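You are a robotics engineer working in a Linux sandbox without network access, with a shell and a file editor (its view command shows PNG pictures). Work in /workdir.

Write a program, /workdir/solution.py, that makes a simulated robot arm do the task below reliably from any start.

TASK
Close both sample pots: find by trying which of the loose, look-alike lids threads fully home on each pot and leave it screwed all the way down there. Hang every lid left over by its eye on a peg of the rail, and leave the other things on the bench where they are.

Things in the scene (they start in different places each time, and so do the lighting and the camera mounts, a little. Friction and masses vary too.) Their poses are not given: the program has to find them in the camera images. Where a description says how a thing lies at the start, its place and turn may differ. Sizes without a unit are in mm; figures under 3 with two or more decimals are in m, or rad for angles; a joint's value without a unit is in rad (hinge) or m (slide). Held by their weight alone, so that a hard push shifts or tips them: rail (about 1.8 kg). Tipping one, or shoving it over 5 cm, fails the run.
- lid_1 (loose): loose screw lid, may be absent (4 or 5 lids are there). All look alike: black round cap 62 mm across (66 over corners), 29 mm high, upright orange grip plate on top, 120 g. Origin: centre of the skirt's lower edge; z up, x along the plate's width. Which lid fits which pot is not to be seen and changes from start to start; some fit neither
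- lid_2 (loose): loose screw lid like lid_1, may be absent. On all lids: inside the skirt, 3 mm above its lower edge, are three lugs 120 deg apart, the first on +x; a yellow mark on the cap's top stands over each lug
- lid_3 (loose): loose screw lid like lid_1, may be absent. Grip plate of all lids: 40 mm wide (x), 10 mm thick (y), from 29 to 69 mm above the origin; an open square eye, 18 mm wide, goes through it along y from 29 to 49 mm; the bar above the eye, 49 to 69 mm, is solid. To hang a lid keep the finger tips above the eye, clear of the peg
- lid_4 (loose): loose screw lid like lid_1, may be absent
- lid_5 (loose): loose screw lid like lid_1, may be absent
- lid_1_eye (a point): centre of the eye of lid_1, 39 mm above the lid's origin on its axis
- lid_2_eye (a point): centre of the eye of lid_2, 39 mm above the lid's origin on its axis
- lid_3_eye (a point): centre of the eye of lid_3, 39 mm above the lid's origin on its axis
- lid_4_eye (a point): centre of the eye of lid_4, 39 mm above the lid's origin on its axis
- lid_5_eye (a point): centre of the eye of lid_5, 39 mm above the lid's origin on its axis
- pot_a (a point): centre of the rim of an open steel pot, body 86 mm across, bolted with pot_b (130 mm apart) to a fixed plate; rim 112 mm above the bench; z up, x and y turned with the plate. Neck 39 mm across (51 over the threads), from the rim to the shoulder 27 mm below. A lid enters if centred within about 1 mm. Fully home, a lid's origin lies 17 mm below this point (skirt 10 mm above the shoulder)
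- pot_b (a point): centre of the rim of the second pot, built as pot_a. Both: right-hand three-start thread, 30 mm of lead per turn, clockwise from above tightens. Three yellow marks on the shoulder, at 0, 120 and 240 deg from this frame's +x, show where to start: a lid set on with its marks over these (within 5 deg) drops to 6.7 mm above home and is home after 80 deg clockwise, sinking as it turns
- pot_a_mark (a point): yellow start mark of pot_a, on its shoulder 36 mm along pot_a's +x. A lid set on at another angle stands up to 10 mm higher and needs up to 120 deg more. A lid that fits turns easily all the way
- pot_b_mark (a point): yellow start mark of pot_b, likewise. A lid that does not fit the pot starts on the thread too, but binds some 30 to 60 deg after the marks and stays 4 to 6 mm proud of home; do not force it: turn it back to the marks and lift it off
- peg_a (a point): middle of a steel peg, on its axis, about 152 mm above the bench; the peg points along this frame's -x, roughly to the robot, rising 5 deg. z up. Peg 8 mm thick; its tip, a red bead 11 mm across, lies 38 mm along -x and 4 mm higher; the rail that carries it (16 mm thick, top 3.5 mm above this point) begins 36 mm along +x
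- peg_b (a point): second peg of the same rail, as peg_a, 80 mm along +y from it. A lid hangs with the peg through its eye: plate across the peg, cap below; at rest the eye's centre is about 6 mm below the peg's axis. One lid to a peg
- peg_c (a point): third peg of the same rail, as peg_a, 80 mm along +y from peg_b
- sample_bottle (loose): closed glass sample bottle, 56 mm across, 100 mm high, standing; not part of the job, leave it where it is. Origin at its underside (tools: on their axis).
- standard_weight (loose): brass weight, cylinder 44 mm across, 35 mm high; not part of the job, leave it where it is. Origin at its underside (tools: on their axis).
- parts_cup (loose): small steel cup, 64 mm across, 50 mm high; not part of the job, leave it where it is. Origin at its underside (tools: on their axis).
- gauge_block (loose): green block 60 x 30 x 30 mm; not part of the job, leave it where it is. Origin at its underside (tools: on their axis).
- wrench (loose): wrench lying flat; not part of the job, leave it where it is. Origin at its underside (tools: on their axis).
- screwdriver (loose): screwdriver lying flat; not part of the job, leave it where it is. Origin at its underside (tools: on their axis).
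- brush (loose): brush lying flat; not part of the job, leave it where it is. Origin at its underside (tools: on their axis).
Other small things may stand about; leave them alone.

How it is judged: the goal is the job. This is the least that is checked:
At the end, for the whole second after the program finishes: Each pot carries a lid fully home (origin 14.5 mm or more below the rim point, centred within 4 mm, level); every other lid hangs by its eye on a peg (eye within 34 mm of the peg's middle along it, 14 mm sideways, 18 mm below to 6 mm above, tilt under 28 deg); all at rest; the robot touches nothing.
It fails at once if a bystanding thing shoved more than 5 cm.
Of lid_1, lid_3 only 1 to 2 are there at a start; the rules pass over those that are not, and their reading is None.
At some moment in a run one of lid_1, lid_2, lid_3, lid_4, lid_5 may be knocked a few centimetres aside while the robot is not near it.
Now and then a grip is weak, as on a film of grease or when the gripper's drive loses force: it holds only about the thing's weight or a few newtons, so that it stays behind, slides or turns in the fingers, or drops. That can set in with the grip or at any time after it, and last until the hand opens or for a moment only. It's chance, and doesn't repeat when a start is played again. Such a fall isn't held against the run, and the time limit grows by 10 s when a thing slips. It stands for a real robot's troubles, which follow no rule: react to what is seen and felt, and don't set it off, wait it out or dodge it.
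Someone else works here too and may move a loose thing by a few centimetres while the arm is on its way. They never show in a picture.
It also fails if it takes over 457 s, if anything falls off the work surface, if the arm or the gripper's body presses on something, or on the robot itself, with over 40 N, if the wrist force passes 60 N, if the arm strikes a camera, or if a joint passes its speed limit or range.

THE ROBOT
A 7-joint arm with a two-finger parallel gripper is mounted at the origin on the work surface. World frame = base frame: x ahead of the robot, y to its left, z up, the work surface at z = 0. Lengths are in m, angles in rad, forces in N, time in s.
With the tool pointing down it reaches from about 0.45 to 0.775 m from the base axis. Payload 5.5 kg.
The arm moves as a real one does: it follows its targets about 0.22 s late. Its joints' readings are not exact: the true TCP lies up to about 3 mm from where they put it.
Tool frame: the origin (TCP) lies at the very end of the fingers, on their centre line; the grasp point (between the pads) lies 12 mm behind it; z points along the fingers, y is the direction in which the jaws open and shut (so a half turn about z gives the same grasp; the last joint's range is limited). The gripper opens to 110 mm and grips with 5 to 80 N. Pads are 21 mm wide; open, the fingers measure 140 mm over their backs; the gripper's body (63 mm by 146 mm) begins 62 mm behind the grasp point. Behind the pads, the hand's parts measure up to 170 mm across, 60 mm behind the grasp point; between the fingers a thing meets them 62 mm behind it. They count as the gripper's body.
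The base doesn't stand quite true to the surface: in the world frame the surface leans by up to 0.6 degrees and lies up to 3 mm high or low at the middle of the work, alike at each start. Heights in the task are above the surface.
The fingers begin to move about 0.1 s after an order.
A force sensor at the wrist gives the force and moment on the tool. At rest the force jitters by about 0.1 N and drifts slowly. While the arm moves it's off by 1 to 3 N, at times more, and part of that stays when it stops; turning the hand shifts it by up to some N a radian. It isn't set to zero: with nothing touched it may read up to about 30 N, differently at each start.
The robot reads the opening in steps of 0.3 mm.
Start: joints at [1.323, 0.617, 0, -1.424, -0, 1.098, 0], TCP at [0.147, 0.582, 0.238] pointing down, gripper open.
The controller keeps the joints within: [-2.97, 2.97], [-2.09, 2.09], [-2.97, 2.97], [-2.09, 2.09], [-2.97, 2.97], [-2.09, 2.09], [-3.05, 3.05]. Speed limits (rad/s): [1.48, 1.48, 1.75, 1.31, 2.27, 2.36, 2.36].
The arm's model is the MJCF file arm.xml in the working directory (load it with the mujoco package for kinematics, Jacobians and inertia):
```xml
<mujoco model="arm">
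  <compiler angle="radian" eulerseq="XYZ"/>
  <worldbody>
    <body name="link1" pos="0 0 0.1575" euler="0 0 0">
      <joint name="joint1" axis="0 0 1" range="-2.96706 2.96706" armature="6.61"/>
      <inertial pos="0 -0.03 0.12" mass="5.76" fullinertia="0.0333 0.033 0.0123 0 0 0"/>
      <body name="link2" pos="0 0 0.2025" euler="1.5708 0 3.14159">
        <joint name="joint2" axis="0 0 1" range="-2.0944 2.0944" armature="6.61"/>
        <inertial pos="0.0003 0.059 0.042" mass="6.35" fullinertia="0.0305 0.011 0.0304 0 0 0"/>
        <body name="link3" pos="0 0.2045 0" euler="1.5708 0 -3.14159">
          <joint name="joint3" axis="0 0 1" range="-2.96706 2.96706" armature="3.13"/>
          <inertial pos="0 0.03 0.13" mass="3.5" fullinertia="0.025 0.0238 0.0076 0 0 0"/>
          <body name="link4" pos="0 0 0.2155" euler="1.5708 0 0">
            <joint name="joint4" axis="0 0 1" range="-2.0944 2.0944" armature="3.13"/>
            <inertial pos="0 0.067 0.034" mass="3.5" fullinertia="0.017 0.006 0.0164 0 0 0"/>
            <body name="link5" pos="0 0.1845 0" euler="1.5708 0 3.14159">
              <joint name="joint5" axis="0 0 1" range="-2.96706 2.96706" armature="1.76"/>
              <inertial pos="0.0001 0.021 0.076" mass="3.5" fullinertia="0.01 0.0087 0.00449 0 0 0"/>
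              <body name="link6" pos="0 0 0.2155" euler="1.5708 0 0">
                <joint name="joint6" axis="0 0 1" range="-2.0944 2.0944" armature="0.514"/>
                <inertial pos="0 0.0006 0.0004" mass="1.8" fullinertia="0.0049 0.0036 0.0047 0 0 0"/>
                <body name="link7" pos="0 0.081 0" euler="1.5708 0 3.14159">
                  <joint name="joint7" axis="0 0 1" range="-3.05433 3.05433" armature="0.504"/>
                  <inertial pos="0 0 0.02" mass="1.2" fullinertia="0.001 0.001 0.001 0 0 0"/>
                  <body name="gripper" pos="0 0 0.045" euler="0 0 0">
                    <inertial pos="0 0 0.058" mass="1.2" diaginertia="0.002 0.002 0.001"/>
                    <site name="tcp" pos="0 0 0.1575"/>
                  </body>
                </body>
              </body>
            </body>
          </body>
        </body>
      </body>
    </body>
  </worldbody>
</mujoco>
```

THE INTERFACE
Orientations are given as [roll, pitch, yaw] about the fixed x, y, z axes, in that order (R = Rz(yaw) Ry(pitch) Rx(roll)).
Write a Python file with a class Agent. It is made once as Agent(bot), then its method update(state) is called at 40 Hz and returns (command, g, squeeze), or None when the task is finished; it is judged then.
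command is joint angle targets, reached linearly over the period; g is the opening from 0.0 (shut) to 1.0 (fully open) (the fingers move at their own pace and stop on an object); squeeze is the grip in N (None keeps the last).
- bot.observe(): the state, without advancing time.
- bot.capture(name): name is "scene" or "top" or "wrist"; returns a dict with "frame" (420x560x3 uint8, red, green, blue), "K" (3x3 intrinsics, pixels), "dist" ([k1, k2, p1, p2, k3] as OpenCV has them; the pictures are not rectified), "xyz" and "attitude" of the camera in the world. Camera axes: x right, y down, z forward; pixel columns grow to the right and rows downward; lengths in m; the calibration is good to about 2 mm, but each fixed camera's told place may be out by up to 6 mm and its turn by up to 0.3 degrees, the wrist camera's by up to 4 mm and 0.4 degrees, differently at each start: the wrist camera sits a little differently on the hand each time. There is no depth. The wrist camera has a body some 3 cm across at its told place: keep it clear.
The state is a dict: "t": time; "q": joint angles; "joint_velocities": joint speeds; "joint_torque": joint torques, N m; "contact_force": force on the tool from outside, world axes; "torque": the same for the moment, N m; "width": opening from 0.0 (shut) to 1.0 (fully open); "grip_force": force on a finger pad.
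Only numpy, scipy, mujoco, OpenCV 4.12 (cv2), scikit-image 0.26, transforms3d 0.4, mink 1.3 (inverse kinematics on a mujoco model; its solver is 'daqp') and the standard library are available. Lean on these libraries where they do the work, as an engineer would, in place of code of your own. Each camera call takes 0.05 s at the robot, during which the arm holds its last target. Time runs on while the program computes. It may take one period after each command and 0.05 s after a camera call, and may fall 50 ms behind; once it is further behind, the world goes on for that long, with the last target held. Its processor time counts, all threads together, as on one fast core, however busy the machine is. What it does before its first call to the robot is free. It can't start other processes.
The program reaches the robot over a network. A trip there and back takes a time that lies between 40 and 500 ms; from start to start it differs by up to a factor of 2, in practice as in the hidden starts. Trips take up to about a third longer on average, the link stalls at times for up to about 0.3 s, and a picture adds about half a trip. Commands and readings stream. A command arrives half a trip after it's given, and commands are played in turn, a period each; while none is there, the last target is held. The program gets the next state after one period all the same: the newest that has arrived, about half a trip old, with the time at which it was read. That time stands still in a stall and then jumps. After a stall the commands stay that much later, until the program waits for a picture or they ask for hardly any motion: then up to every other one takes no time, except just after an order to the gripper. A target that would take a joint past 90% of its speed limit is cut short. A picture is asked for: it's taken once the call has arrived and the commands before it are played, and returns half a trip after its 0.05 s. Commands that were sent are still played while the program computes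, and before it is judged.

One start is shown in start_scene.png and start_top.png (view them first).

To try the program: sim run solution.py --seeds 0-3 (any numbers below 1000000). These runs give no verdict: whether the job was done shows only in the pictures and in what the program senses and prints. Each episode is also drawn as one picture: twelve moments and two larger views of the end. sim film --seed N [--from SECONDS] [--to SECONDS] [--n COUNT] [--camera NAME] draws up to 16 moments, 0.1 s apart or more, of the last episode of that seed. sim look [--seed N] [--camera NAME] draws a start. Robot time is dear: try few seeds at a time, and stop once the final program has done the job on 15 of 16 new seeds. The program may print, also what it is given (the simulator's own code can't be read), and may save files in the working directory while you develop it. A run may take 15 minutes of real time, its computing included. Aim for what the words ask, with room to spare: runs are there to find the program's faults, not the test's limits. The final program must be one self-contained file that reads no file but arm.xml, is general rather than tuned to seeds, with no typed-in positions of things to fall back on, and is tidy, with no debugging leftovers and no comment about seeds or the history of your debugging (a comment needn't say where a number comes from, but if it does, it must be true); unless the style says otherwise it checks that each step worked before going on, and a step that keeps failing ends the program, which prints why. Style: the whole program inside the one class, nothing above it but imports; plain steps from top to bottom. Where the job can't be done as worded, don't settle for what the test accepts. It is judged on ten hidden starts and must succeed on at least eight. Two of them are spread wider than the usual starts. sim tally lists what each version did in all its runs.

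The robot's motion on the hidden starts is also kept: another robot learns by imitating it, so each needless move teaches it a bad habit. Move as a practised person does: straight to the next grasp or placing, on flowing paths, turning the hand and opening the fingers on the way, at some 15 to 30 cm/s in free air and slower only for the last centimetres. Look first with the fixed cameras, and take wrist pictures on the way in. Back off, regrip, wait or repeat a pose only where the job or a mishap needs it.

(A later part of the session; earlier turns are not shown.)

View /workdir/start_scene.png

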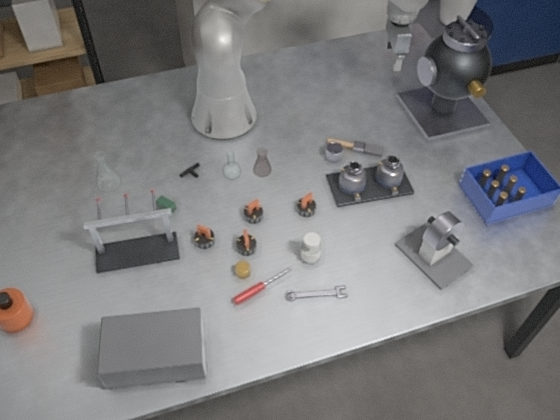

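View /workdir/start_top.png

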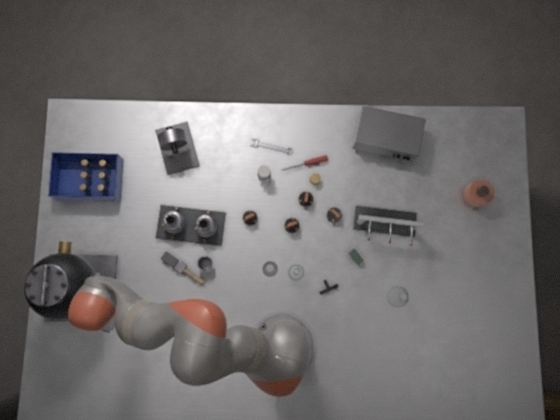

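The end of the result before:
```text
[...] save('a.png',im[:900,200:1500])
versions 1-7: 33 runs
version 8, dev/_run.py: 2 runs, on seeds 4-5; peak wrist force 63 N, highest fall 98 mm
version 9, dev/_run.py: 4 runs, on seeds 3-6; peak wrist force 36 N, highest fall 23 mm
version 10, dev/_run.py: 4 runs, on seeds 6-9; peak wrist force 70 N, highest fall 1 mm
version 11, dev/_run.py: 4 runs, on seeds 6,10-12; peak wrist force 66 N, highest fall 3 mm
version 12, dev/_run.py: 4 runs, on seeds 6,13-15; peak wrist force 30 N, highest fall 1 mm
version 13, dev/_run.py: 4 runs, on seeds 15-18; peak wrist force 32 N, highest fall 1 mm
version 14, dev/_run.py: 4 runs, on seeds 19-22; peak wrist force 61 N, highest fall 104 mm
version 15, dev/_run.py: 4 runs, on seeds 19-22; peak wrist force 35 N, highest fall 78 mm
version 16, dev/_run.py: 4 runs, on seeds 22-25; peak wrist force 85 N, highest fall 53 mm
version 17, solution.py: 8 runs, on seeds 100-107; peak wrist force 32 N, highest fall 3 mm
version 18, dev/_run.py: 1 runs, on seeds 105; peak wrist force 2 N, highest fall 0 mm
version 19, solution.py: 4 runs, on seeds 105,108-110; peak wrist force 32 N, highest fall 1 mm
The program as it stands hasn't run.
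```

```bash
cd /workdir; cat -n solution.py | sed -n 260,386p
```

```bash
cd /workdir; cat -n solution.py | sed -n 620,920p
```

```bash
cd /workdir; cat -n solution.py | sed -n 920,1200p
```

```text
   260	        for _, pose, width in sorted(poses, key=lambda option: option[0]):
   261	            pose = self.backed(pose, -0.008)
   262	            if self.clear([pose, pose], width + 0.022, balls):
   263	                if width > 0.05 and self.room_beside(pose, 0) < 0.01:  # a finger might land on something
   264	                    cramped.append((pose, width))
   265	                else:
   266	                    yield pose, width
   267	        yield from cramped
   268	
   269	    def plan_move_out(self, lid):
   270	        """Poses that bring the hand in to the lid, those that carry it to a free spot, and its width in the jaws."""
   271	        balls, spots = self.obstacles(but=lid), self.free_spots(lid, lid.frame[:2, 3])
   272	        spots = np.r_[spots[:24:3], spots[24::len(spots) // 30 + 1]]
   273	        lifts = (0, 0.085, 0.135) if self.upright(lid) else (0.085,)
   274	        for grasp, width in self.side_grasps(lid):
   275	            held = np.linalg.inv(self.tool(grasp)) @ lid.frame
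   276	            entries, releases = self.handlings(lid, grasp)
   277	            for entry in entries:
   278	                way_in = [np.r_[entry[:2], self.pose[2], entry[3:]], entry, grasp]
   279	                if not (self.clear(way_in, width + 0.022, balls) and self.clear([grasp, entry], width, balls, held)):
   280	                    continue
   281	                # From there low down or up and over; straight on or first a little along the rail.
   282	                for lift, slide in product(lifts, (0, 0.04, -0.04, 0.1, -0.1)):
   283	                    aside = entry + np.r_[slide * self.rail[:2, 1], 0, 0, 0]
   284	                    way_out = [entry, aside, self.above(aside, lift)]
   285	                    if not self.clear(way_out, width, balls, held):
   286	                        continue
   287	                    for (yaw, tilt), spot in product(releases, spots):
   288	                        place = self.resting(held, spot, yaw, tilt)
   289	                        carry = way_out + [self.above(place, 0.04 + lift), place]
   290	                        if (self.room_beside(place, 0.08) > 0.03
   291	                                and self.clear([place, self.backed(place, 0.075)], width + 0.022, balls)
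   292	                                and self.clear(carry[2:], width, balls, held) and self.solvable(way_in + carry)):
   293	                            return way_in, carry[1:], width
   294	        lid.put_off += 1
   295	        raise self.Mishap("the hand can't get at the lid")
   296	
   297	    def handlings(self, lid, grasp):
   298	        """Poses from which to go in to a side grasp, and the hand's yaws and tilts at which to let go again."""
   299	        yaw, level = grasp[3], grasp[4] + np.arctan2(*(self.frame(yaw=-grasp[3]) @ lid.frame)[[0, 2], 2])
   300	        if self.upright(lid):  # swing in and out low down; let go within this tilt, a lid falls flat
   301	            tilt, outward = np.clip(0, level - 0.45, level + 0.45), -np.sign(grasp[4]) * self.heading(yaw)
   302	            return [np.r_[grasp[:2] + draw * outward, grasp[2] + 0.045, yaw, tilt]
   303	                    for draw in (0.045 * np.tan(abs(grasp[4])), 0.013, 0.025, 0.05, 0.09)], [(yaw, tilt)]
   304	        entries = [self.above(self.backed(grasp, 0.05), 0.03)]
   305	        if grasp[4]:  # stand it up
   306	            return entries, [(yaw + turn, np.clip(0, level - 0.72, level + 0.72)) for turn in (0, 1, -1, 2, -2)]
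   307	        return entries, [(yaw + 1.6, 0), (yaw - 1.6, 0)]  # no room to lean in: only turn it round for another try
   308	
   309	    def resting(self, held, spot, yaw, tilt):
   310	        """Pose at which the held lid just touches the bench at the spot."""
   311	        body = self.apply(self.tool([0, 0, 0, yaw, tilt]) @ held, np.r_[self.CAP, self.PLATE])
   312	        return np.r_[spot - body[:, :2].mean(0), self.bench() + 0.001 - body[:, 2].min(), yaw, tilt]
   313	
   314	    def move_out(self, lid):
   315	        """Take a lid that can't be gripped from above and stand it on free bench nearby."""
   316	        (high, entry, grasp), (*carry, place), width = self.plan_move_out(lid)
   317	        self.opening = width + 0.022
   318	        yield from self.move((high, 0.2), (entry, 0.16), (grasp, 0.08))
   319	        yield from self.grip(lid, width)
   320	        yield from self.move((entry, 0.1), *[(pose, 0.18) for pose in carry], (self.above(place, 0.018), 0.12))
   321	        yield from self.set_down(lid, place, width + 0.022)
   322	
   323	    def set_down(self, lid, place, opening):
   324	        """The last centimetres. They begin gently, as shut fingers would land on a lid that has just dropped."""
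   325	        yield from self.move((self.above(place, 0.011), 0.0055), (place, 0.04))
   326	        yield from self.wait(0.2)
   327	        carried = self.tool(place) @ self.held
   328	        lid.frame = self.frame([*carried[:2, 3], self.bench()], yaw=self.yaw_of(carried))
   329	        yield from self.release(opening, 0.075)
   330	
   331	    def grip(self, lid, width):
   332	        yield from self.wait(0.3)
   333	        opening, self.opening = self.opening, 0.0
   334	        for _ in range(60):
   335	            yield
   336	            if self.state["grip_force"] > 0.7 * self.SQUEEZE or self.width() < 0.005:
   337	                break
   338	        if self.width() > width + 0.003:
   339	            yield from self.wait(0.3)
   340	        if not 0.85 * width < self.width() < width + 0.008:
   341	            yield from self.release(opening)
   342	            raise self.Mishap("the fingers did not close on the lid")
   343	        self.held, self.held_width = np.linalg.inv(self.tool(self.pose)) @ lid.frame, width
   344	
   345	    def release(self, opening, back=0.055):
   346	        """Open the fingers and draw the hand back along them."""
   347	        self.opening, self.held = opening, None
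   348	        yield from self.wait(0.1)
   349	        yield from self.move((self.backed(self.pose, back), 0.18))
   350	
   351	    # ------------------------------------------------------------------ trying a lid on a pot
   352	
   353	    def bring_to(self, pot):
   354	        """Carry the lid over the pot, camera ahead, looking at both on the way. Returns the yaw at the marks."""
   355	        def mark_yaws():
   356	            return self.yaw_of(self.stand) + self.THIRDS - self.yaw_of(self.tool(np.zeros(5)) @ self.held)
   357	
   358	        back = (self.pose[:3] - self.rim(pot))[:2]
   359	        yaws = self.yaws_in_range(self.rim(pot), mark_yaws(), 2.3)
   360	        yaw = max(yaws, key=lambda yaw: self.heading(yaw) @ back - 0.005 * abs(yaw - self.pose[3]))
   361	        yield from self.travel(self.on_pot(pot, 0.045, yaw), short=min(0.09, 0.7 * np.linalg.norm(back)))
   362	        view = yield from self.look()
   363	        self.check_hold(view)
   364	        yaw = self.nearest_yaw(self.rim(pot), mark_yaws())
   365	        yield from self.travel(self.on_pot(pot, 0.045, yaw), (self.on_pot(pot, 0.034, yaw), 0.05),
   366	                               (self.on_pot(pot, 0.024, yaw), 0.035), speed=0.17)
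   367	        return yaw
   368	
   369	    def set_on(self, pot, yaw):
   370	        """Lower the lid until it is felt on the thread, beginning gently for the same reason as in set_down."""
   371	        height = 0.024
   372	        self.tare()
   373	        while self.force()[2] < 4.5:
   374	            if self.height_on(pot) > 0.0205:
   375	                self.tare()
   376	            if self.height_on(pot) < 0.003:
   377	                raise self.Mishap("the lid slid in the fingers as it was set on")
   378	            speed = np.interp(height, [0.009, 0.011, 0.019, 0.0205], [0.003, 0.012, 0.012, 0.005])
   379	            height = max(height - speed * self.DT, 0.002)
   380	            yield from self.step(self.on_pot(pot, height, yaw))
   381	        proud = self.touch_height(pot) - self.SEAT
   382	        if proud > 0.006:
   383	            yield from self.move((self.on_pot(pot, 0.04, yaw), 0.06))
   384	            raise self.Mishap("the lid did not enter")
   385	        self.held[2, 3] += proud  # touch tells the lid's depth in the hand better than the camera
   386
```

```text
   620	            corners.append(40 - np.argmax(np.round((need[i + 1:] - need[i]) / (share[i + 1:] - share[i]), 6)[::-1]))
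   621	        last = max(1, round(40 * (1 - short / max(np.linalg.norm((goal - self.pose)[:2]), 1e-6))))
   622	        line[:, 2] = np.interp(share, share[corners], need[corners])
   623	        line[:last + 1, 3:] = np.linspace(self.pose[3:], goal[3:], last + 1)
   624	        yield from self.move(*[(line[i], speed) for i in corners if i < last], (line[last], speed), *then)
   625	
   626	    def path(self, *legs):
   627	        """A pose for each period along the legs (pose, speed), with the corners and ends eased."""
   628	        poses, times = [self.pose], [0.0]
   629	        for pose, speed in legs:
   630	            change = pose - poses[-1]
   631	            poses.append(pose)
   632	            duration = max(np.linalg.norm(change[:3]) / speed, abs(change[3]) / self.TURN, abs(change[4]) / 0.7, 1e-4)
   633	            times.append(times[-1] + duration)
   634	        window = np.hanning(17) / np.hanning(17).sum()
   635	        clock = np.arange(-14, times[-1] / self.DT + 15) * self.DT
   636	        return np.transpose([np.convolve(np.interp(clock, times, values), window, "valid")
   637	                             for values in np.transpose(poses)])
   638	
   639	    def move(self, *legs):
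   640	        for pose in self.path(*legs):
   641	            yield from self.step(pose)
   642	
   643	    def step(self, pose):
   644	        if self.held is not None and self.dropped():
   645	            raise self.Mishap("the lid slipped out of the fingers")
   646	        start, goal = self.q, self.solve(pose, self.q, 2)
   647	        if abs(goal - start).max() > 0.25:
   648	            raise self.Failed("the arm can't reach where it has to go")
   649	        periods = max(1, int(np.ceil(np.max(abs(goal - start) / (0.85 * self.JOINT_SPEED * self.DT)))))
   650	        self.pose = pose
   651	        for self.q in np.linspace(start, goal, periods + 1)[1:]:
   652	            yield
   653	
   654	    def wait(self, seconds):
   655	        for _ in range(round(seconds / self.DT)):
   656	            yield
   657	
   658	    def solve(self, pose, q, rounds):
   659	        self.arm.update(q)
   660	        self.reach.set_target(mink.SE3.from_matrix(self.tool(pose)))
   661	        for _ in range(rounds):
   662	            velocity = mink.solve_ik(self.arm, [self.reach, self.elbow_up], 1.0, "daqp", 1e-6, limits=self.limits)
   663	            self.arm.integrate_inplace(velocity, 1.0)
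   664	        return self.arm.q.copy()
   665	
   666	    def yaws_in_range(self, spot, yaws, turn=0.0):
   667	        """Those of the yaws that the last joint reaches, also after a clockwise turn; the nearest first."""
   668	        yaws = (np.asarray(yaws)[:, None] + 2 * np.pi * np.arange(-2, 3)).ravel()
   669	        joint7 = np.pi + np.arctan2(spot[1], spot[0]) - yaws
   670	        return sorted(yaws[(abs(joint7) < 2.95) & (abs(joint7 + turn) < 2.95)], key=lambda yaw: abs(yaw - self.pose[3]))
   671	
   672	    def nearest_yaw(self, spot, yaws):
   673	        return self.yaws_in_range(spot, yaws)[0]
   674	
   675	    def carry_pose(self, spot, yaw):
   676	        """Pose that holds the lid upright with its origin at the spot."""
   677	        pose = np.r_[0, 0, 0, yaw, np.arctan2(self.held[0, 2], -self.held[2, 2])]
   678	        pose[:3] = spot - self.tool(pose)[:3, :3] @ self.held[:3, 3]
   679	        return pose
   680	
   681	    @staticmethod
   682	    def above(pose, height):
   683	        return pose + [0, 0, height, 0, 0]
   684	
   685	    def backed(self, pose, distance):
   686	        return pose - np.r_[distance * self.tool(pose)[:3, 2], 0, 0]
   687	
   688	    # ------------------------------------------------------------------ feeling
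   689	
   690	    def measured_pose(self):
   691	        q = self.state["q"]
   692	        self.arm.update(q)
   693	        hand = self.arm.get_transform_frame_to_world("tcp", "site").as_matrix()
   694	        rough = np.pi + q[0] - q[6]
   695	        yaw = rough + (self.yaw_of(hand) - rough + np.pi) % (2 * np.pi) - np.pi
   696	        return np.r_[hand[:3, 3], yaw, np.arcsin(hand[2, 0])]
   697	
   698	    def width(self):
   699	        return self.state["width"] * self.STROKE
   700	
   701	    def dropped(self):
   702	        return self.width() < 0.75 * self.held_width
   703	
   704	    def tare(self):
   705	        self.unloaded_force, self.unloaded_torque = self.state["contact_force"].copy(), self.state["torque"].copy()
   706	
   707	    def force(self):
   708	        return self.state["contact_force"] - self.unloaded_force
   709	
   710	    def torque(self):
   711	        return self.state["torque"] - self.unloaded_torque
   712	
   713	    # ------------------------------------------------------------------ the top camera
   714	
   715	    def survey(self):
   716	        """Find pots, rail, lids and bottle, and the free parts of the bench."""
   717	        self.mount = np.linalg.inv(self.tool(self.pose)) @ self.snap("wrist").told
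   718	        view = self.first_view = self.snap("top")
   719	        self.stand, self.rail = self.fixtures(view)
   720	        self.lids = self.standing_lids(view)
   721	        if len(self.lids) < 2:
   722	            raise self.Failed("the top camera does not see the lids")
   723	        from_lids = np.min([np.linalg.norm(self.GRID - lid.frame[:2, 3], axis=2) for lid in self.lids], axis=0)
   724	        self.bottles = self.pale_discs(view, from_lids < 0.2)
   725	        smooth = cv2.GaussianBlur(self.plan_view(view, np.log(view.rgb + 10), 0.02), (0, 0), 1.0)
   726	        edges = cv2.morphologyEx(smooth, cv2.MORPH_GRADIENT, np.ones((3, 3))).max(2)
   727	        clutter = edges > np.where(from_lids < 0.085, 0.09, 0.06)  # glass is faint, but lids cast shadows
   728	        self.clutter = self.GRID[clutter & (from_lids > 0.052) & (from_lids < 0.3)]
   729	        floor = self.GRID[::3, ::3][((from_lids < 0.15) & (abs(self.RADIUS - 0.585) < 0.15))[::3, ::3]]
   730	        self.floor = floor[self.room(floor) > 0.044]
   731	
   732	    def fixtures(self, view):
   733	        """Frames of the pots' stand and of the rail."""
   734	        box, ring = self.box, self.ring
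   735	        r, g, _ = cv2.split(view.rgb)
   736	        light, red = np.log(view.rgb.mean(2) + 10), np.clip((r - g) / (r + 10), 0, 1)
   737	        bench, allowed = self.plan_view(view, light, 0.01), abs(self.RADIUS - 0.6) < 0.22
   738	
   739	        def dark_plate(x, y):
   740	            return (box(x, y, 0.082, 0.148) & ~box(x, y, 0.072, 0.138),
   741	                    box(x, y, 0.066, 0.132) & ring(x, abs(y) - 0.065, 0.055, 1))
   742	
   743	        def dark_mouths(x, y):
   744	            return ring(x, abs(y) - 0.065, 0.024, 0.04), ring(x, abs(y) - 0.065, 0, 0.014)
   745	
   746	        def dark_foot(x, y):
   747	            return box(x - 0.062, y, 0.066, 0.14) & ~box(x - 0.062, y, 0.054, 0.128), box(x - 0.062, y, 0.047, 0.12)
   748	
   749	        def bright_bar(x, y):
   750	            return box(x - 0.044, y, 0.007, 0.11), box(x - 0.044, y, 0.024, 0.11) & (abs(x - 0.044) > 0.012)
   751	
   752	        def red_beads(x, y):
   753	            return ring(x + 0.038, np.minimum(abs(y), abs(abs(y) - 0.08)), 0, 0.007), box(x + 0.038, y, 0.02, 0.1)
   754	
   755	        def best(name, height, yaws, *layers):
   756	            score, yaw = self.match(layers, np.radians(yaws), 0.19)
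   757	            cell = np.unravel_index(np.argmax(score * allowed), score.shape)
   758	            if score[cell] < 0.5:
   759	                raise self.Failed(f"the top camera does not see the {name}")
   760	            return self.frame([*self.GRID[cell], height], yaw=yaw[cell])
   761	
   762	        stand = best("pots", 0.112, np.arange(-90, 90, 5), (bench, dark_plate),
   763	                     (self.plan_view(view, light, 0.1), dark_mouths))
   764	        allowed &= np.linalg.norm(self.GRID - stand[:2, 3], axis=2) > 0.15
   765	        rail = best("rail", 0.152, np.arange(-76, 77, 4), (bench, dark_foot),
   766	                    (self.plan_view(view, light, 0.155), bright_bar), (self.plan_view(view, 5 * red, 0.156), red_beads))
   767	        return stand, rail
   768	
   769	    def standing_lids(self, view):
   770	        """Orange bars across dark discs."""
   771	        def dark_cap(x, y):
   772	            return self.ring(x, y, 0.038, 0.05), self.ring(x, y, 0, 0.029) & (abs(y) > 0.011)
   773	
   774	        def bright_plate(x, y):
   775	            return self.box(x, y, 0.02, 0.005), self.box(x, y, 0.016, 0.018) & (abs(y) > 0.009)
   776	
   777	        r, g, b = cv2.split(view.rgb)
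   778	        yaws = np.radians(np.arange(-90, 90, 10))
   779	        disc, _ = self.match([(self.plan_view(view, np.log(view.rgb.mean(2) + 10), 0.025), dark_cap)], yaws, 0.052)
   780	        bar, yaw = self.match([(self.plan_view(view, np.log(r + 10), 0.066), bright_plate)], yaws, 0.03)
   781	        red, yellow = (cv2.GaussianBlur(self.plan_view(view, colour / (r + 10), 0.055), (0, 0), 2)
   782	                       for colour in (r - g, g - b))
   783	        orange = (red > 0.06) & (yellow > 0.15 * red) & (yellow < 0.85 * red)
   784	        in_reach = (abs(self.RADIUS - 0.58) < 0.24) & (self.GRID[..., 0] > 0.22)
   785	        score = (disc + bar) * (orange & in_reach & (bar > 0.2) & (disc > 0.25))
   786	        return [SimpleNamespace(frame=self.frame([*self.GRID[i, j], 0], yaw=yaw[i, j]), tried=[], mishaps=0, put_off=0)
   787	                for i, j in np.argwhere((score == ndimage.maximum_filter(score, 21)) & (score > 0.6))]
   788	
   789	    def pale_discs(self, view, allowed):
   790	        """Places that look like the bottle's cap: a round edge about an even, colourless middle."""
   791	        top = self.plan_view(view, view.rgb, 0.1)
   792	        slope_x, slope_y = np.gradient(cv2.GaussianBlur(np.log(top.mean(2) + 10), (0, 0), 0.7))
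   793	        edge = (slope_x + 1j * slope_y) ** 2  # squared, so that it does not matter which side is the brighter
   794	        edge /= abs(edge) + 0.012 ** 2
   795	        x, y = self.CELL * np.mgrid[-8:9, -8:9]
   796	        rim, middle = self.ring(x, y, 0.022, 0.030), self.ring(x, y, 0, 0.017)
   797	        score = ndimage.correlate(edge, rim / rim.sum() * np.exp(2j * np.arctan2(y, x))).real
   798	        score -= 0.7 * ndimage.correlate(abs(edge), middle / middle.sum())
   799	        score *= allowed & (top[..., 2] > 0.85 * top[..., 0]) & (top[..., 2] > 0.7 * np.median(top))
   800	        return self.GRID[(score == ndimage.maximum_filter(score, 15)) & (score > 0.335)]
   801	
   802	    def stray_lids(self):
   803	        """A last look for lids that are neither on a pot nor on a peg."""
   804	        view = self.snap("top")
   805	        homes = np.r_[self.apply(self.stand, self.RIMS + [0, 0, 0.03]), self.apply(self.rail, self.PEGS)]
   806	        self.arm.update(self.q)
   807	        joints = self.arm.data.xpos[1:]
   808	        arm = np.linspace(joints[:-1], joints[1:], 4).reshape(-1, 3)  # it has orange parts too
   809	        pixels, margins = self.project(view, np.r_[homes, arm]), np.repeat([12, 40], [len(homes), len(arm)])
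   810	
   811	        def apart(lid):
   812	            return np.linalg.norm(pixels - self.project(view, lid.frame[:3, 3] + [0, 0, 0.05]), axis=1)
   813	
   814	        return [lid for lid in self.standing_lids(view) if (apart(lid) > margins).all()]
   815	
   816	    def plan_view(self, view, image, height):
   817	        pixels = self.project(view, np.dstack([self.GRID, np.full_like(self.RADIUS, height)]))
   818	        return cv2.remap(image, pixels.astype(np.float32), None, cv2.INTER_LINEAR, borderMode=cv2.BORDER_REPLICATE)
   819	
   820	    def match(self, layers, yaws, size):
   821	        """Best score and yaw at each cell. A layer is an image and a pattern of its high and low regions."""
   822	        cells = round(size / self.CELL)
   823	        u, v = self.CELL * np.mgrid[-cells:cells + 1, -cells:cells + 1]
   824	        scores = np.zeros((len(yaws), *self.RADIUS.shape), np.float32)
   825	        for score, yaw in zip(scores, yaws):
   826	            for image, pattern in layers:
   827	                high, low = pattern(np.cos(yaw) * u + np.sin(yaw) * v, np.cos(yaw) * v - np.sin(yaw) * u)
   828	                score += cv2.filter2D(image, -1, (high / high.sum() - low / low.sum()).astype(np.float32))
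   829	        return scores.max(0), yaws[scores.argmax(0)]
   830	
   831	    @staticmethod
   832	    def box(x, y, half_x, half_y):
   833	        return (abs(x) < half_x) & (abs(y) < half_y)
   834	
   835	    @staticmethod
   836	    def ring(x, y, inner, outer):
   837	        return (np.hypot(x, y) >= inner) & (np.hypot(x, y) < outer)
   838	
   839	    # ------------------------------------------------------------------ the wrist camera
   840	
   841	    def refine_pots(self, view, reach=0.008, least=2):
   842	        """Take in the pots' marks that this view shows whole. Returns whether there were enough."""
   843	        marks, lens = self.apply(self.stand, self.POT_MARKS), self.camera(view)[:3, 3]
   844	        at_rim = marks + (lens - marks) * 0.027 / (lens - marks)[:, 2:]
   845	        past_neck = np.linalg.norm((at_rim - self.apply(self.stand, self.RIMS).repeat(3, 0))[:, :2], axis=1) > 0.029
   846	        bolts = self.project(view, self.apply(self.stand, self.BOLTS))
   847	        off_bolts = np.linalg.norm(self.project(view, marks)[:, None] - bolts, axis=2).min(1) > 17
   848	        pairs = [(j, blob) for j, blob in self.pair_up(view, view.marks, marks, reach)
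   849	                 if past_neck[j] and off_bolts[j] and j // 3 in self.open_pots]
   850	        if len(pairs) >= least:
   851	            del self.mark_views[4:-4]
   852	            self.mark_views.append(self.sighting(view, self.POT_MARKS, pairs))
   853	            self.calibrate(view)
   854	        return len(pairs) >= least
   855	
   856	    def calibrate(self, view):
   857	        """Fit the pots' frame and the camera's seat on the hand to the marks seen so far, this view's above all."""
   858	        def misfit(x):
   859	            stand, fix = self.frame(x[:3], *x[3:6]), self.frame(x[6:9], *x[9:])
   860	            errors = [(self.project(old, self.apply(stand, points), old.told @ fix) - pixels).ravel()
   861	                      / (0.3 if old is view else 0.5) for old, points, pixels in self.mark_views]
   862	            off_centre = self.apply(self.mount @ fix, np.reshape(self.gripped_bars, (-1, 3)))[:, 1]  # jaws centre a lid
   863	            priors = np.r_[(x[2] - 0.112) / 0.005, x[3:5] / 0.006, x[6:9] / 0.003, x[9:] / 0.006]
   864	            return np.r_[np.concatenate(errors), off_centre / 0.0003, priors]
   865	
   866	        start = np.r_[self.unframe(self.stand), self.unframe(self.camera_fix)]
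   867	        x = least_squares(misfit, start, loss="soft_l1", x_scale=0.003, ftol=1e-4).x
   868	        self.stand, self.camera_fix = self.frame(x[:3], *x[3:6]), self.frame(x[6:9], *x[9:])
   869	
   870	    def refine_rail(self, view):
   871	        """Fit the rail's frame to the beads, above all to those in this view. Returns whether any is seen."""
   872	        pairs = self.pair_up(view, view.beads, self.apply(self.rail, self.BEADS), 0.035, (70, 135))
   873	        if not pairs:
   874	            return False
   875	        self.bead_views = self.bead_views[-3:] + [self.sighting(view, self.BEADS, pairs)]
   876	        start = self.unframe(self.rail)[[0, 1, 2, 5]]
   877	
   878	        def misfit(x):
   879	            errors = [(self.project(old, self.apply(self.frame(x[:3], yaw=x[3]), points)) - pixels).ravel()
   880	                      / (0.5 if old is view else 3) for old, points, pixels in self.bead_views]
   881	            return np.r_[np.concatenate(errors), (x[2] - start[2]) / 0.002, (x[3] - start[3]) / 0.03]
   882	
   883	        x = least_squares(misfit, start, loss="soft_l1", x_scale=0.003, ftol=1e-4).x
   884	        self.rail = self.frame(x[:3], yaw=x[3])
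   885	        return True
   886	
   887	    def known_plates(self, lid):
   888	        """Where the plates of the other lids are: on the bench, on pots and on pegs."""
   889	        plates = [self.apply(other.frame, [0, 0, 0.055]) for other in self.others(lid)]
   890	        plates += [self.rim(pot) + [0, 0, 0.04] for pot in range(2) if pot not in self.open_pots]
   891	        plates += [self.apply(self.rail, self.PEGS[peg] + [-0.007, 0, 0.01])
   892	                   for peg in range(3) if peg not in self.free_pegs]
   893	        return np.reshape(plates, (-1, 3))
   894	
   895	    def find_lid(self, view, lid):
   896	        """Locate the lid, standing or toppled, at the nearest plate not accounted for. Returns whether it was found."""
   897	        known = self.known_plates(lid)
   898	        blobs = [blob for blob in view.plates if 200 < self.locate(view, blob, 0.04)[1] < 5000
   899	                 and all(np.linalg.norm(self.locate(view, blob, spot[2])[0] - spot) > 0.025 for spot in known)]
   900	        expected = lid.frame[:3, 3] + [0, 0, 0.055]
   901	        blobs.sort(key=lambda blob: np.linalg.norm(self.locate(view, blob, expected[2])[0] - expected))
   902	        for blob in blobs[:3]:
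   903	            seated = self.stand[2, 3] - self.HOME + self.SEAT
   904	            pot = self.pot_under(self.locate(view, blob, seated + 0.055)[0] - [0, 0, 0.045], 0.05)
   905	            stances = [(self.bench(), 0.0015, 0.005), (self.bench() + 0.005, 0.005, 0.15)]  # flat, or on an edge
   906	            if pot is not None:  # on the thread, or cocked on the rim
   907	                stances = [(seated, 0.004, 0.05), (seated + 0.008, 0.006, 0.2, self.rim(pot))] + stances
   908	            for stance in stances:
   909	                found = self.standing_at(view, blob, *stance)
   910	                if found is not None:
   911	                    break
   912	            else:
   913	                found = self.toppled_at(view, blob)
   914	            if found is not None:
   915	                lid.frame = found
   916	                return True
   917	        return False
   918	
   919	    def standing_at(self, view, blob, floor, rise, lean, foot=None):
   920	        """Frame of a lid with its plate at the patch and its origin at about the floor height, or None.
```

```text
   920	        """Frame of a lid with its plate at the patch and its origin at about the floor height, or None.
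   921	
   922	        The lid stands upright, or leans from the foot to the patch, give or take rise (m) and lean (rad).
   923	        """
   924	        slack = [0.02, 0.02, rise, lean, lean, 1.0]
   925	        spot, _ = self.locate(view, blob, floor + 0.055)
   926	        outline = self.outline(view, spot)
   927	        base = self.frame([*(spot if foot is None else foot)[:2], floor])
   928	        base[:3, :3] = Rotation.align_vectors(spot - base[:3, 3], [0, 0, 1])[0].as_matrix()
   929	        guesses = [base @ self.frame(yaw=yaw) for yaw in np.arange(12) * np.pi / 12]
   930	        guess = min(guesses, key=lambda guess: abs(self.outside(view, outline, guess)).mean())
   931	        rough = self.fit_lid(view, outline, [], guess, slack)
   932	        options = [(self.pair_up(view, view.marks, self.apply(option, self.LID_MARKS), 0.007, (30, 68)), option)
   933	                   for option in (rough, rough @ self.frame(yaw=np.pi))]
   934	        pairs, rough = max(options, key=lambda option: len(option[0]))
   935	        x, y, *_, yaw = self.unframe(np.linalg.inv(base) @ rough)
   936	        found = self.fit_lid(view, outline, pairs, base @ self.frame([x, y, 0], yaw=yaw), slack)
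   937	        miss = np.median(abs(self.outside(view, outline, found)))
   938	        return found if pairs and miss < 1.0 else None
   939	
   940	    def toppled_at(self, view, blob):
   941	        """Frame of a lid on its side whose cap covers dark pixels and whose plate covers orange ones, or None."""
   942	        corner = np.maximum(blob.centre.astype(int) - 120, 0)
   943	        window = np.s_[corner[1]:corner[1] + 240, corner[0]:corner[0] + 240]
   944	        orange, light = -np.ones(view.rgb.shape[:2]), cv2.GaussianBlur(view.rgb.mean(2)[window], (0, 0), 1.5)
   945	        orange[tuple(blob.pixels.T[::-1])] = 1
   946	        orange = orange[window]
   947	        dark = np.where(orange > 0, -1, np.clip(4 * (0.68 - light / np.median(light)), -1, 1))
   948	        lens = self.camera(view)[:3, 3]
   949	
   950	        def lying(x):  # place of the cap's middle, then bearing, tip and spin of its axis
   951	            frame = np.eye(4)
   952	            frame[:3, :3] = Rotation.from_euler("ZYZ", x[2:]).as_matrix()
   953	            lowest = self.apply(frame, np.r_[self.CAP, self.PLATE])[:, 2].min()
   954	            frame[:3, 3] = *(x[:2] - 0.015 * frame[:2, 2]), self.bench() - lowest
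   955	            return frame
   956	
   957	        def draw(x):  # 1 for the cap, 2 for the plate
   958	            frame, drawn = lying(x), np.zeros(dark.shape, np.uint8)
   959	            layers = [(1, self.CAP), (2, self.PLATE)]
   960	            plate_in_front = (lens - self.apply(frame, [0, 0, 0.029])) @ frame[:3, 2] > 0
   961	            for label, points in layers if plate_in_front else layers[::-1]:
   962	                pixels = 8 * (self.project(view, self.apply(frame, points)) - corner)
   963	                cv2.fillConvexPoly(drawn, cv2.convexHull(pixels.astype(np.int32)), label, shift=3)
   964	            return drawn
   965	
   966	        def cost(x):
   967	            drawn = draw(x)
   968	            return -dark[drawn == 1].sum() - 2 * orange[drawn == 2].sum()
   969	
   970	        spot, _ = self.locate(view, blob, self.bench() + 0.02)
   971	        rests = (2.18, np.pi / 2), (1.57, 0), (1.57, 0.8), (1.57, 1.57), (1.57, -0.8)
   972	        starts = [np.r_[spot[:2] - 0.035 * self.heading(bearing), bearing, rest]
   973	                  for bearing in np.arange(18) * np.pi / 9 for rest in rests]
   974	        steps = np.r_[np.zeros((1, 5)), np.diag([0.008, 0.008, 0.2, 0.2, 0.4])]
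   975	        fits = [minimize(cost, start, method="Nelder-Mead", options={"initial_simplex": start + steps, "maxfev": 160})
   976	                for start in sorted(starts, key=cost)[:4]]
   977	        best = min(fits, key=lambda fit: fit.fun).x
   978	        drawn = draw(best)
   979	        overlap = ((drawn == 2) & (orange > 0)).sum() / ((drawn == 2) | (orange > 0)).sum()
   980	        convincing = overlap > 0.5 and overlap + dark[drawn == 1].mean() > 1.03
   981	        return lying(best) if convincing and np.cos(best[3]) < 0.5 else None
   982	
   983	    def hangs_on(self, view, peg):
   984	        guess = self.rail @ self.frame(self.PEGS[peg] + [-0.007, 0, -0.045], yaw=np.pi / 2)
   985	        bar = self.apply(guess, [0, 0, 0.055])
   986	        for spot, size in (self.locate(view, blob, bar[2]) for blob in view.plates):
   987	            if size > 200 and np.linalg.norm(spot - bar) < 0.025:
   988	                outline = self.outline(view, spot)
   989	                found = self.fit_lid(view, outline, [], guess, [0.003, 0.02, 0.002, 0.1, 0.1, 0.1])
   990	                miss = np.median(abs(self.outside(view, outline, found)))
   991	                return miss < 1.5 and abs(found[2, 3] - guess[2, 3]) < 0.015
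   992	        return False
   993	
   994	    def outline(self, view, spot):
   995	        """Points round the orange plate at the spot."""
   996	        near = [blob.pixels for blob in view.plates
   997	                if np.linalg.norm(self.locate(view, blob, spot[2])[0] - spot) < 0.025]
   998	        hull = cv2.convexHull(np.vstack(near).astype(np.float32))[:, 0]
   999	        hull = np.r_[hull, hull[:1]]
  1000	        length = np.r_[0, np.cumsum(np.linalg.norm(np.diff(hull, axis=0), axis=1))]
  1001	        along = np.linspace(0, length[-1], 48, endpoint=False)
  1002	        return np.transpose([np.interp(along, length, side) for side in hull.T])
  1003	
  1004	    def outside(self, view, outline, frame):
  1005	        """How many pixels each outline point lies outside the plate of a lid with this frame."""
  1006	        corners = self.project(view, self.apply(frame, self.PLATE))
  1007	        corners = corners[cv2.convexHull(corners.astype(np.float32), returnPoints=False)[:, 0]]
  1008	        edges = np.roll(corners, -1, 0) - corners
  1009	        normals = edges[:, ::-1] * [1, -1] / np.linalg.norm(edges, axis=1, keepdims=True)
  1010	        return np.max(outline @ normals.T - (corners * normals).sum(1), axis=1)
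  1011	
  1012	    def fit_lid(self, view, outline, pairs, guess, slack):
  1013	        """The lid's frame that best explains the plate's outline and the paired marks, near the guess."""
  1014	        _, marks, pixels = self.sighting(view, self.LID_MARKS, pairs)
  1015	
  1016	        def misfit(x):
  1017	            frame = self.nudged(guess, x)
  1018	            errors = self.project(view, self.apply(frame, marks)) - pixels
  1019	            return np.r_[self.outside(view, outline, frame) / 3, errors.ravel() / 0.4, x / slack]
  1020	
  1021	        fit = least_squares(misfit, np.zeros(6), loss="soft_l1", x_scale=[0.001] * 3 + [0.03] * 3, ftol=1e-3)
  1022	        return self.nudged(guess, fit.x)
  1023	
  1024	    def check_hold(self, view):
  1025	        """Measure how the lid sits in the hand, from its marks and the near top edge of its plate."""
  1026	        hand = view.told @ np.linalg.inv(self.mount)
  1027	        guess = hand @ self.held
  1028	        pairs = self.pair_up(view, view.marks, self.apply(guess, self.LID_MARKS), 0.011, (30, 64))
  1029	        pairs = [(j, blob) for j, blob in pairs if self.apply(self.held, self.LID_MARKS[j])[0] < 0]  # camera side
  1030	        if not pairs:
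  1031	            raise self.Mishap("the lid is not in its place in the hand")
  1032	        shortest = min(blob.length for _, blob in pairs)
  1033	        pairs = [(j, blob) for j, blob in pairs if blob.length < 1.08 * shortest]  # not run together with a pot's mark
  1034	        _, marks, pixels = self.sighting(view, self.LID_MARKS, pairs)
  1035	        edge = [-0.0197 * np.sign(self.held[0, 0]), 0, 0.0687]
  1036	        shift = (pixels - self.project(view, self.apply(guess, marks))).mean(0)
  1037	        edge_row = self.edge_near(view, *(self.project(view, self.apply(guess, edge)) + shift).astype(int))
  1038	
  1039	        def moved(x):
  1040	            return self.nudged(guess, [x[0], x[1], x[2], 0, x[3], 0])
  1041	
  1042	        def misfit(x):
  1043	            return np.r_[(self.project(view, self.apply(moved(x), marks)) - pixels).ravel() / 0.3,
  1044	                         self.project(view, self.apply(moved(x), edge))[1] - edge_row,
  1045	                         x / [0.002, 0.003, 0.0008, 0.015]]
  1046	
  1047	        fit = least_squares(misfit, np.zeros(4), loss="soft_l1", x_scale=[0.001] * 3 + [0.02], ftol=1e-4)
  1048	        seen = np.linalg.inv(self.camera(view)) @ moved(fit.x)
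  1049	        self.held = self.mount @ self.camera_fix @ seen
  1050	        slid, pitch = self.apply(self.held, [0, 0, self.GRIP_Z])[2], np.arcsin(self.held[0, 2])
  1051	        doubt = 0.0035 if self.gripped_bars else 0.008  # at first the camera's seat is not known
  1052	        if abs(fit.x[0]) > doubt or not -0.003 < slid < 0.007 or abs(pitch) > np.radians(4):
  1053	            raise self.Mishap("the lid has shifted in the fingers")
  1054	        self.gripped_bars = self.gripped_bars[-2:] + [self.apply(seen, [0, 0, 0.03])]
  1055	        if self.open_pots and not self.refine_pots(view):
  1056	            self.calibrate(view)
  1057	        self.held = self.mount @ self.camera_fix @ seen
  1058	
  1059	    @staticmethod
  1060	    def edge_near(view, column, row):
  1061	        """Sub-pixel row of the strongest level edge near a pixel."""
  1062	        strip = np.log(view.rgb[row - 9:row + 15, column - 7:column + 8].mean(1) + 10)
  1063	        jumps = np.sum(np.diff(strip, axis=0) ** 2, axis=1)
  1064	        peak = np.argmax(np.convolve(jumps, [1, 1, 1], "valid")[1:-1]) + 2
  1065	        return row - 8.5 + np.average(np.arange(peak - 2, peak + 3), weights=jumps[peak - 2:peak + 3])
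  1066	
  1067	    # ------------------------------------------------------------------ pictures
  1068	
  1069	    def look(self, name="wrist"):
  1070	        """A picture, once the lagging arm has slowed enough not to blur it."""
  1071	        yield from self.wait(0.2)
  1072	        return self.snap(name)
  1073	
  1074	    def snap(self, name):
  1075	        """An undistorted, white-balanced picture, with the coloured patches in it."""
  1076	        shot = self.bot.capture(name)
  1077	        self.state = self.bot.observe()
  1078	        rgb = cv2.undistort(shot["frame"].astype(np.float32), shot["K"], shot["dist"])
  1079	        lit = rgb[::4, ::4].reshape(-1, 3)
  1080	        lit = lit[(lit.min(1) > 20) & (lit.max(1) < 240)]
  1081	        rgb /= np.median(lit / lit.mean(1, keepdims=True), axis=0)
  1082	        told = self.frame(shot["xyz"], *shot["attitude"])
  1083	        view = SimpleNamespace(rgb=rgb, K=shot["K"], told=told, wrist=name == "wrist")
  1084	        if view.wrist:
  1085	            r, g, b = cv2.split(cv2.GaussianBlur(rgb, (0, 0), 0.6))
  1086	            red, yellow = r - g, g - b
  1087	            hue = red / np.maximum(yellow, 1)
  1088	            yellows = self.blobs(yellow - 0.45 * red, (yellow > 0.07 * (g + 40)) & (hue < 0.8) & (hue > -0.4), hue)
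  1089	            view.marks = [blob for blob in yellows if blob.length > 1.41 * blob.breadth]
  1090	            view.beads = self.blobs(red, (red > 0.15 * (r + 20)) & (yellow < 0.2 * red))
  1091	            view.plates = self.blobs(red, (red > 0.11 * (r + 20)) & (yellow > 0.2 * red) & (yellow < 0.85 * red))
  1092	        return view
  1093	
  1094	    @staticmethod
  1095	    def blobs(strength, gate, hue=None):
  1096	        """Patches within the gate, cut at half their strength, with sub-pixel centres."""
  1097	        peak = np.maximum(cv2.dilate(strength, np.ones((7, 7))), 1)
  1098	        labels, _ = ndimage.label(gate & (strength > 0.5 * peak))
  1099	        cover = np.clip(2 * strength / peak - 0.5, 0, 1)
  1100	        found = []
  1101	        for index, box in enumerate(ndimage.find_objects(labels), 1):
  1102	            box = tuple(slice(max(side.start - 1, 0), side.stop + 1) for side in box)
  1103	            inside = labels[box] == index
  1104	            if hue is not None and inside.sum() >= 15:  # cut off a mark's mirror image in the orange plate
  1105	                core = inside & (strength[box] > 0.8 * strength[box][inside].max())
  1106	                inside &= hue[box] < np.median(hue[box][core]) + 0.22
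  1107	            if inside.sum() >= 15:
  1108	                corner = np.array([box[1].start, box[0].start])
  1109	                weight = cover[box] * cv2.dilate(inside.astype(np.uint8), np.ones((3, 3)))
  1110	                pixels = corner + np.argwhere(inside)[:, ::-1]
  1111	                breadth, length = np.sqrt(12 * np.linalg.eigvalsh(np.cov(pixels.T)) + 1e-6)
  1112	                found.append(SimpleNamespace(centre=corner + ndimage.center_of_mass(weight)[::-1], area=weight.sum(),
  1113	                                             pixels=pixels, length=length, breadth=breadth))
  1114	        return found
  1115	
  1116	    def camera(self, view):
  1117	        return view.told @ self.camera_fix if view.wrist else view.told
  1118	
  1119	    def project(self, view, points, camera=None):
  1120	        camera = self.camera(view) if camera is None else camera
  1121	        rays = (points - camera[:3, 3]) @ camera[:3, :3] @ view.K.T
  1122	        return rays[..., :2] / rays[..., 2:]
  1123	
  1124	    def locate(self, view, blob, height):
  1125	        """Place and size (mm2) of a patch, if it lies at this height."""
  1126	        camera = self.camera(view)
  1127	        ray = camera[:3, :3] @ np.linalg.solve(view.K, np.r_[blob.centre, 1])
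  1128	        depth = (height - camera[2, 3]) / ray[2]
  1129	        return camera[:3, 3] + depth * ray, blob.area * (1e3 * depth / view.K[0, 0]) ** 2
  1130	
  1131	    def pair_up(self, view, blobs, points, reach, sizes=(38, 64)):
  1132	        """Pairs (index of point, patch) under the common shift, within reach, that pairs the most."""
  1133	        located = [(blob, *self.locate(view, blob, points[:, 2].mean())) for blob in blobs]
  1134	        located = [(blob, spot) for blob, spot, size in located if sizes[0] < size < sizes[1]]
  1135	        shifts = np.reshape([spot for _, spot in located], (-1, 1, 3))[..., :2] - points[:, :2]
  1136	        best = []
  1137	        for shift in sorted(shifts[np.linalg.norm(shifts, axis=2) < reach], key=np.linalg.norm):
  1138	            miss = np.linalg.norm(shifts - shift, axis=2)
  1139	            pairs = [(j, located[i][0]) for j, i in enumerate(miss.argmin(0)) if miss[i, j] < min(reach, 0.011)]
  1140	            best = max(best, pairs, key=len)
  1141	        return best
  1142	
  1143	    @staticmethod
  1144	    def sighting(view, points, pairs):
  1145	        return view, points[[j for j, _ in pairs]], np.reshape([blob.centre for _, blob in pairs], (-1, 2))
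  1146	
  1147	    # ------------------------------------------------------------------ frames
  1148	
  1149	    @staticmethod
  1150	    def frame(xyz=(0, 0, 0), roll=0.0, pitch=0.0, yaw=0.0):
  1151	        matrix = np.eye(4)
  1152	        matrix[:3, :3], matrix[:3, 3] = Rotation.from_euler("xyz", [roll, pitch, yaw]).as_matrix(), xyz
  1153	        return matrix
  1154	
  1155	    @staticmethod
  1156	    def unframe(frame):
  1157	        return np.r_[frame[:3, 3], Rotation.from_matrix(frame[:3, :3]).as_euler("xyz")]
  1158	
  1159	    def tool(self, pose):
  1160	        return self.frame(pose[:3], np.pi, -pose[4], pose[3])
  1161	
  1162	    def nudged(self, frame, change):
  1163	        """A lid's frame, shifted and turned about the middle of its bar."""
  1164	        nudge, pivot = self.frame(change[:3], *change[3:]), np.array([0, 0, 0.06])
  1165	        nudge[:3, 3] += pivot - nudge[:3, :3] @ pivot
  1166	        return frame @ nudge
  1167	
  1168	    @staticmethod
  1169	    def apply(frame, points):
  1170	        return np.asarray(points) @ frame[:3, :3].T + frame[:3, 3]
  1171	
  1172	    @staticmethod
  1173	    def yaw_of(frame):
  1174	        return np.arctan2(frame[1, 0], frame[0, 0])
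  1175	
  1176	    @staticmethod
  1177	    def heading(yaw):
  1178	        return np.array([np.cos(yaw), np.sin(yaw)])
```

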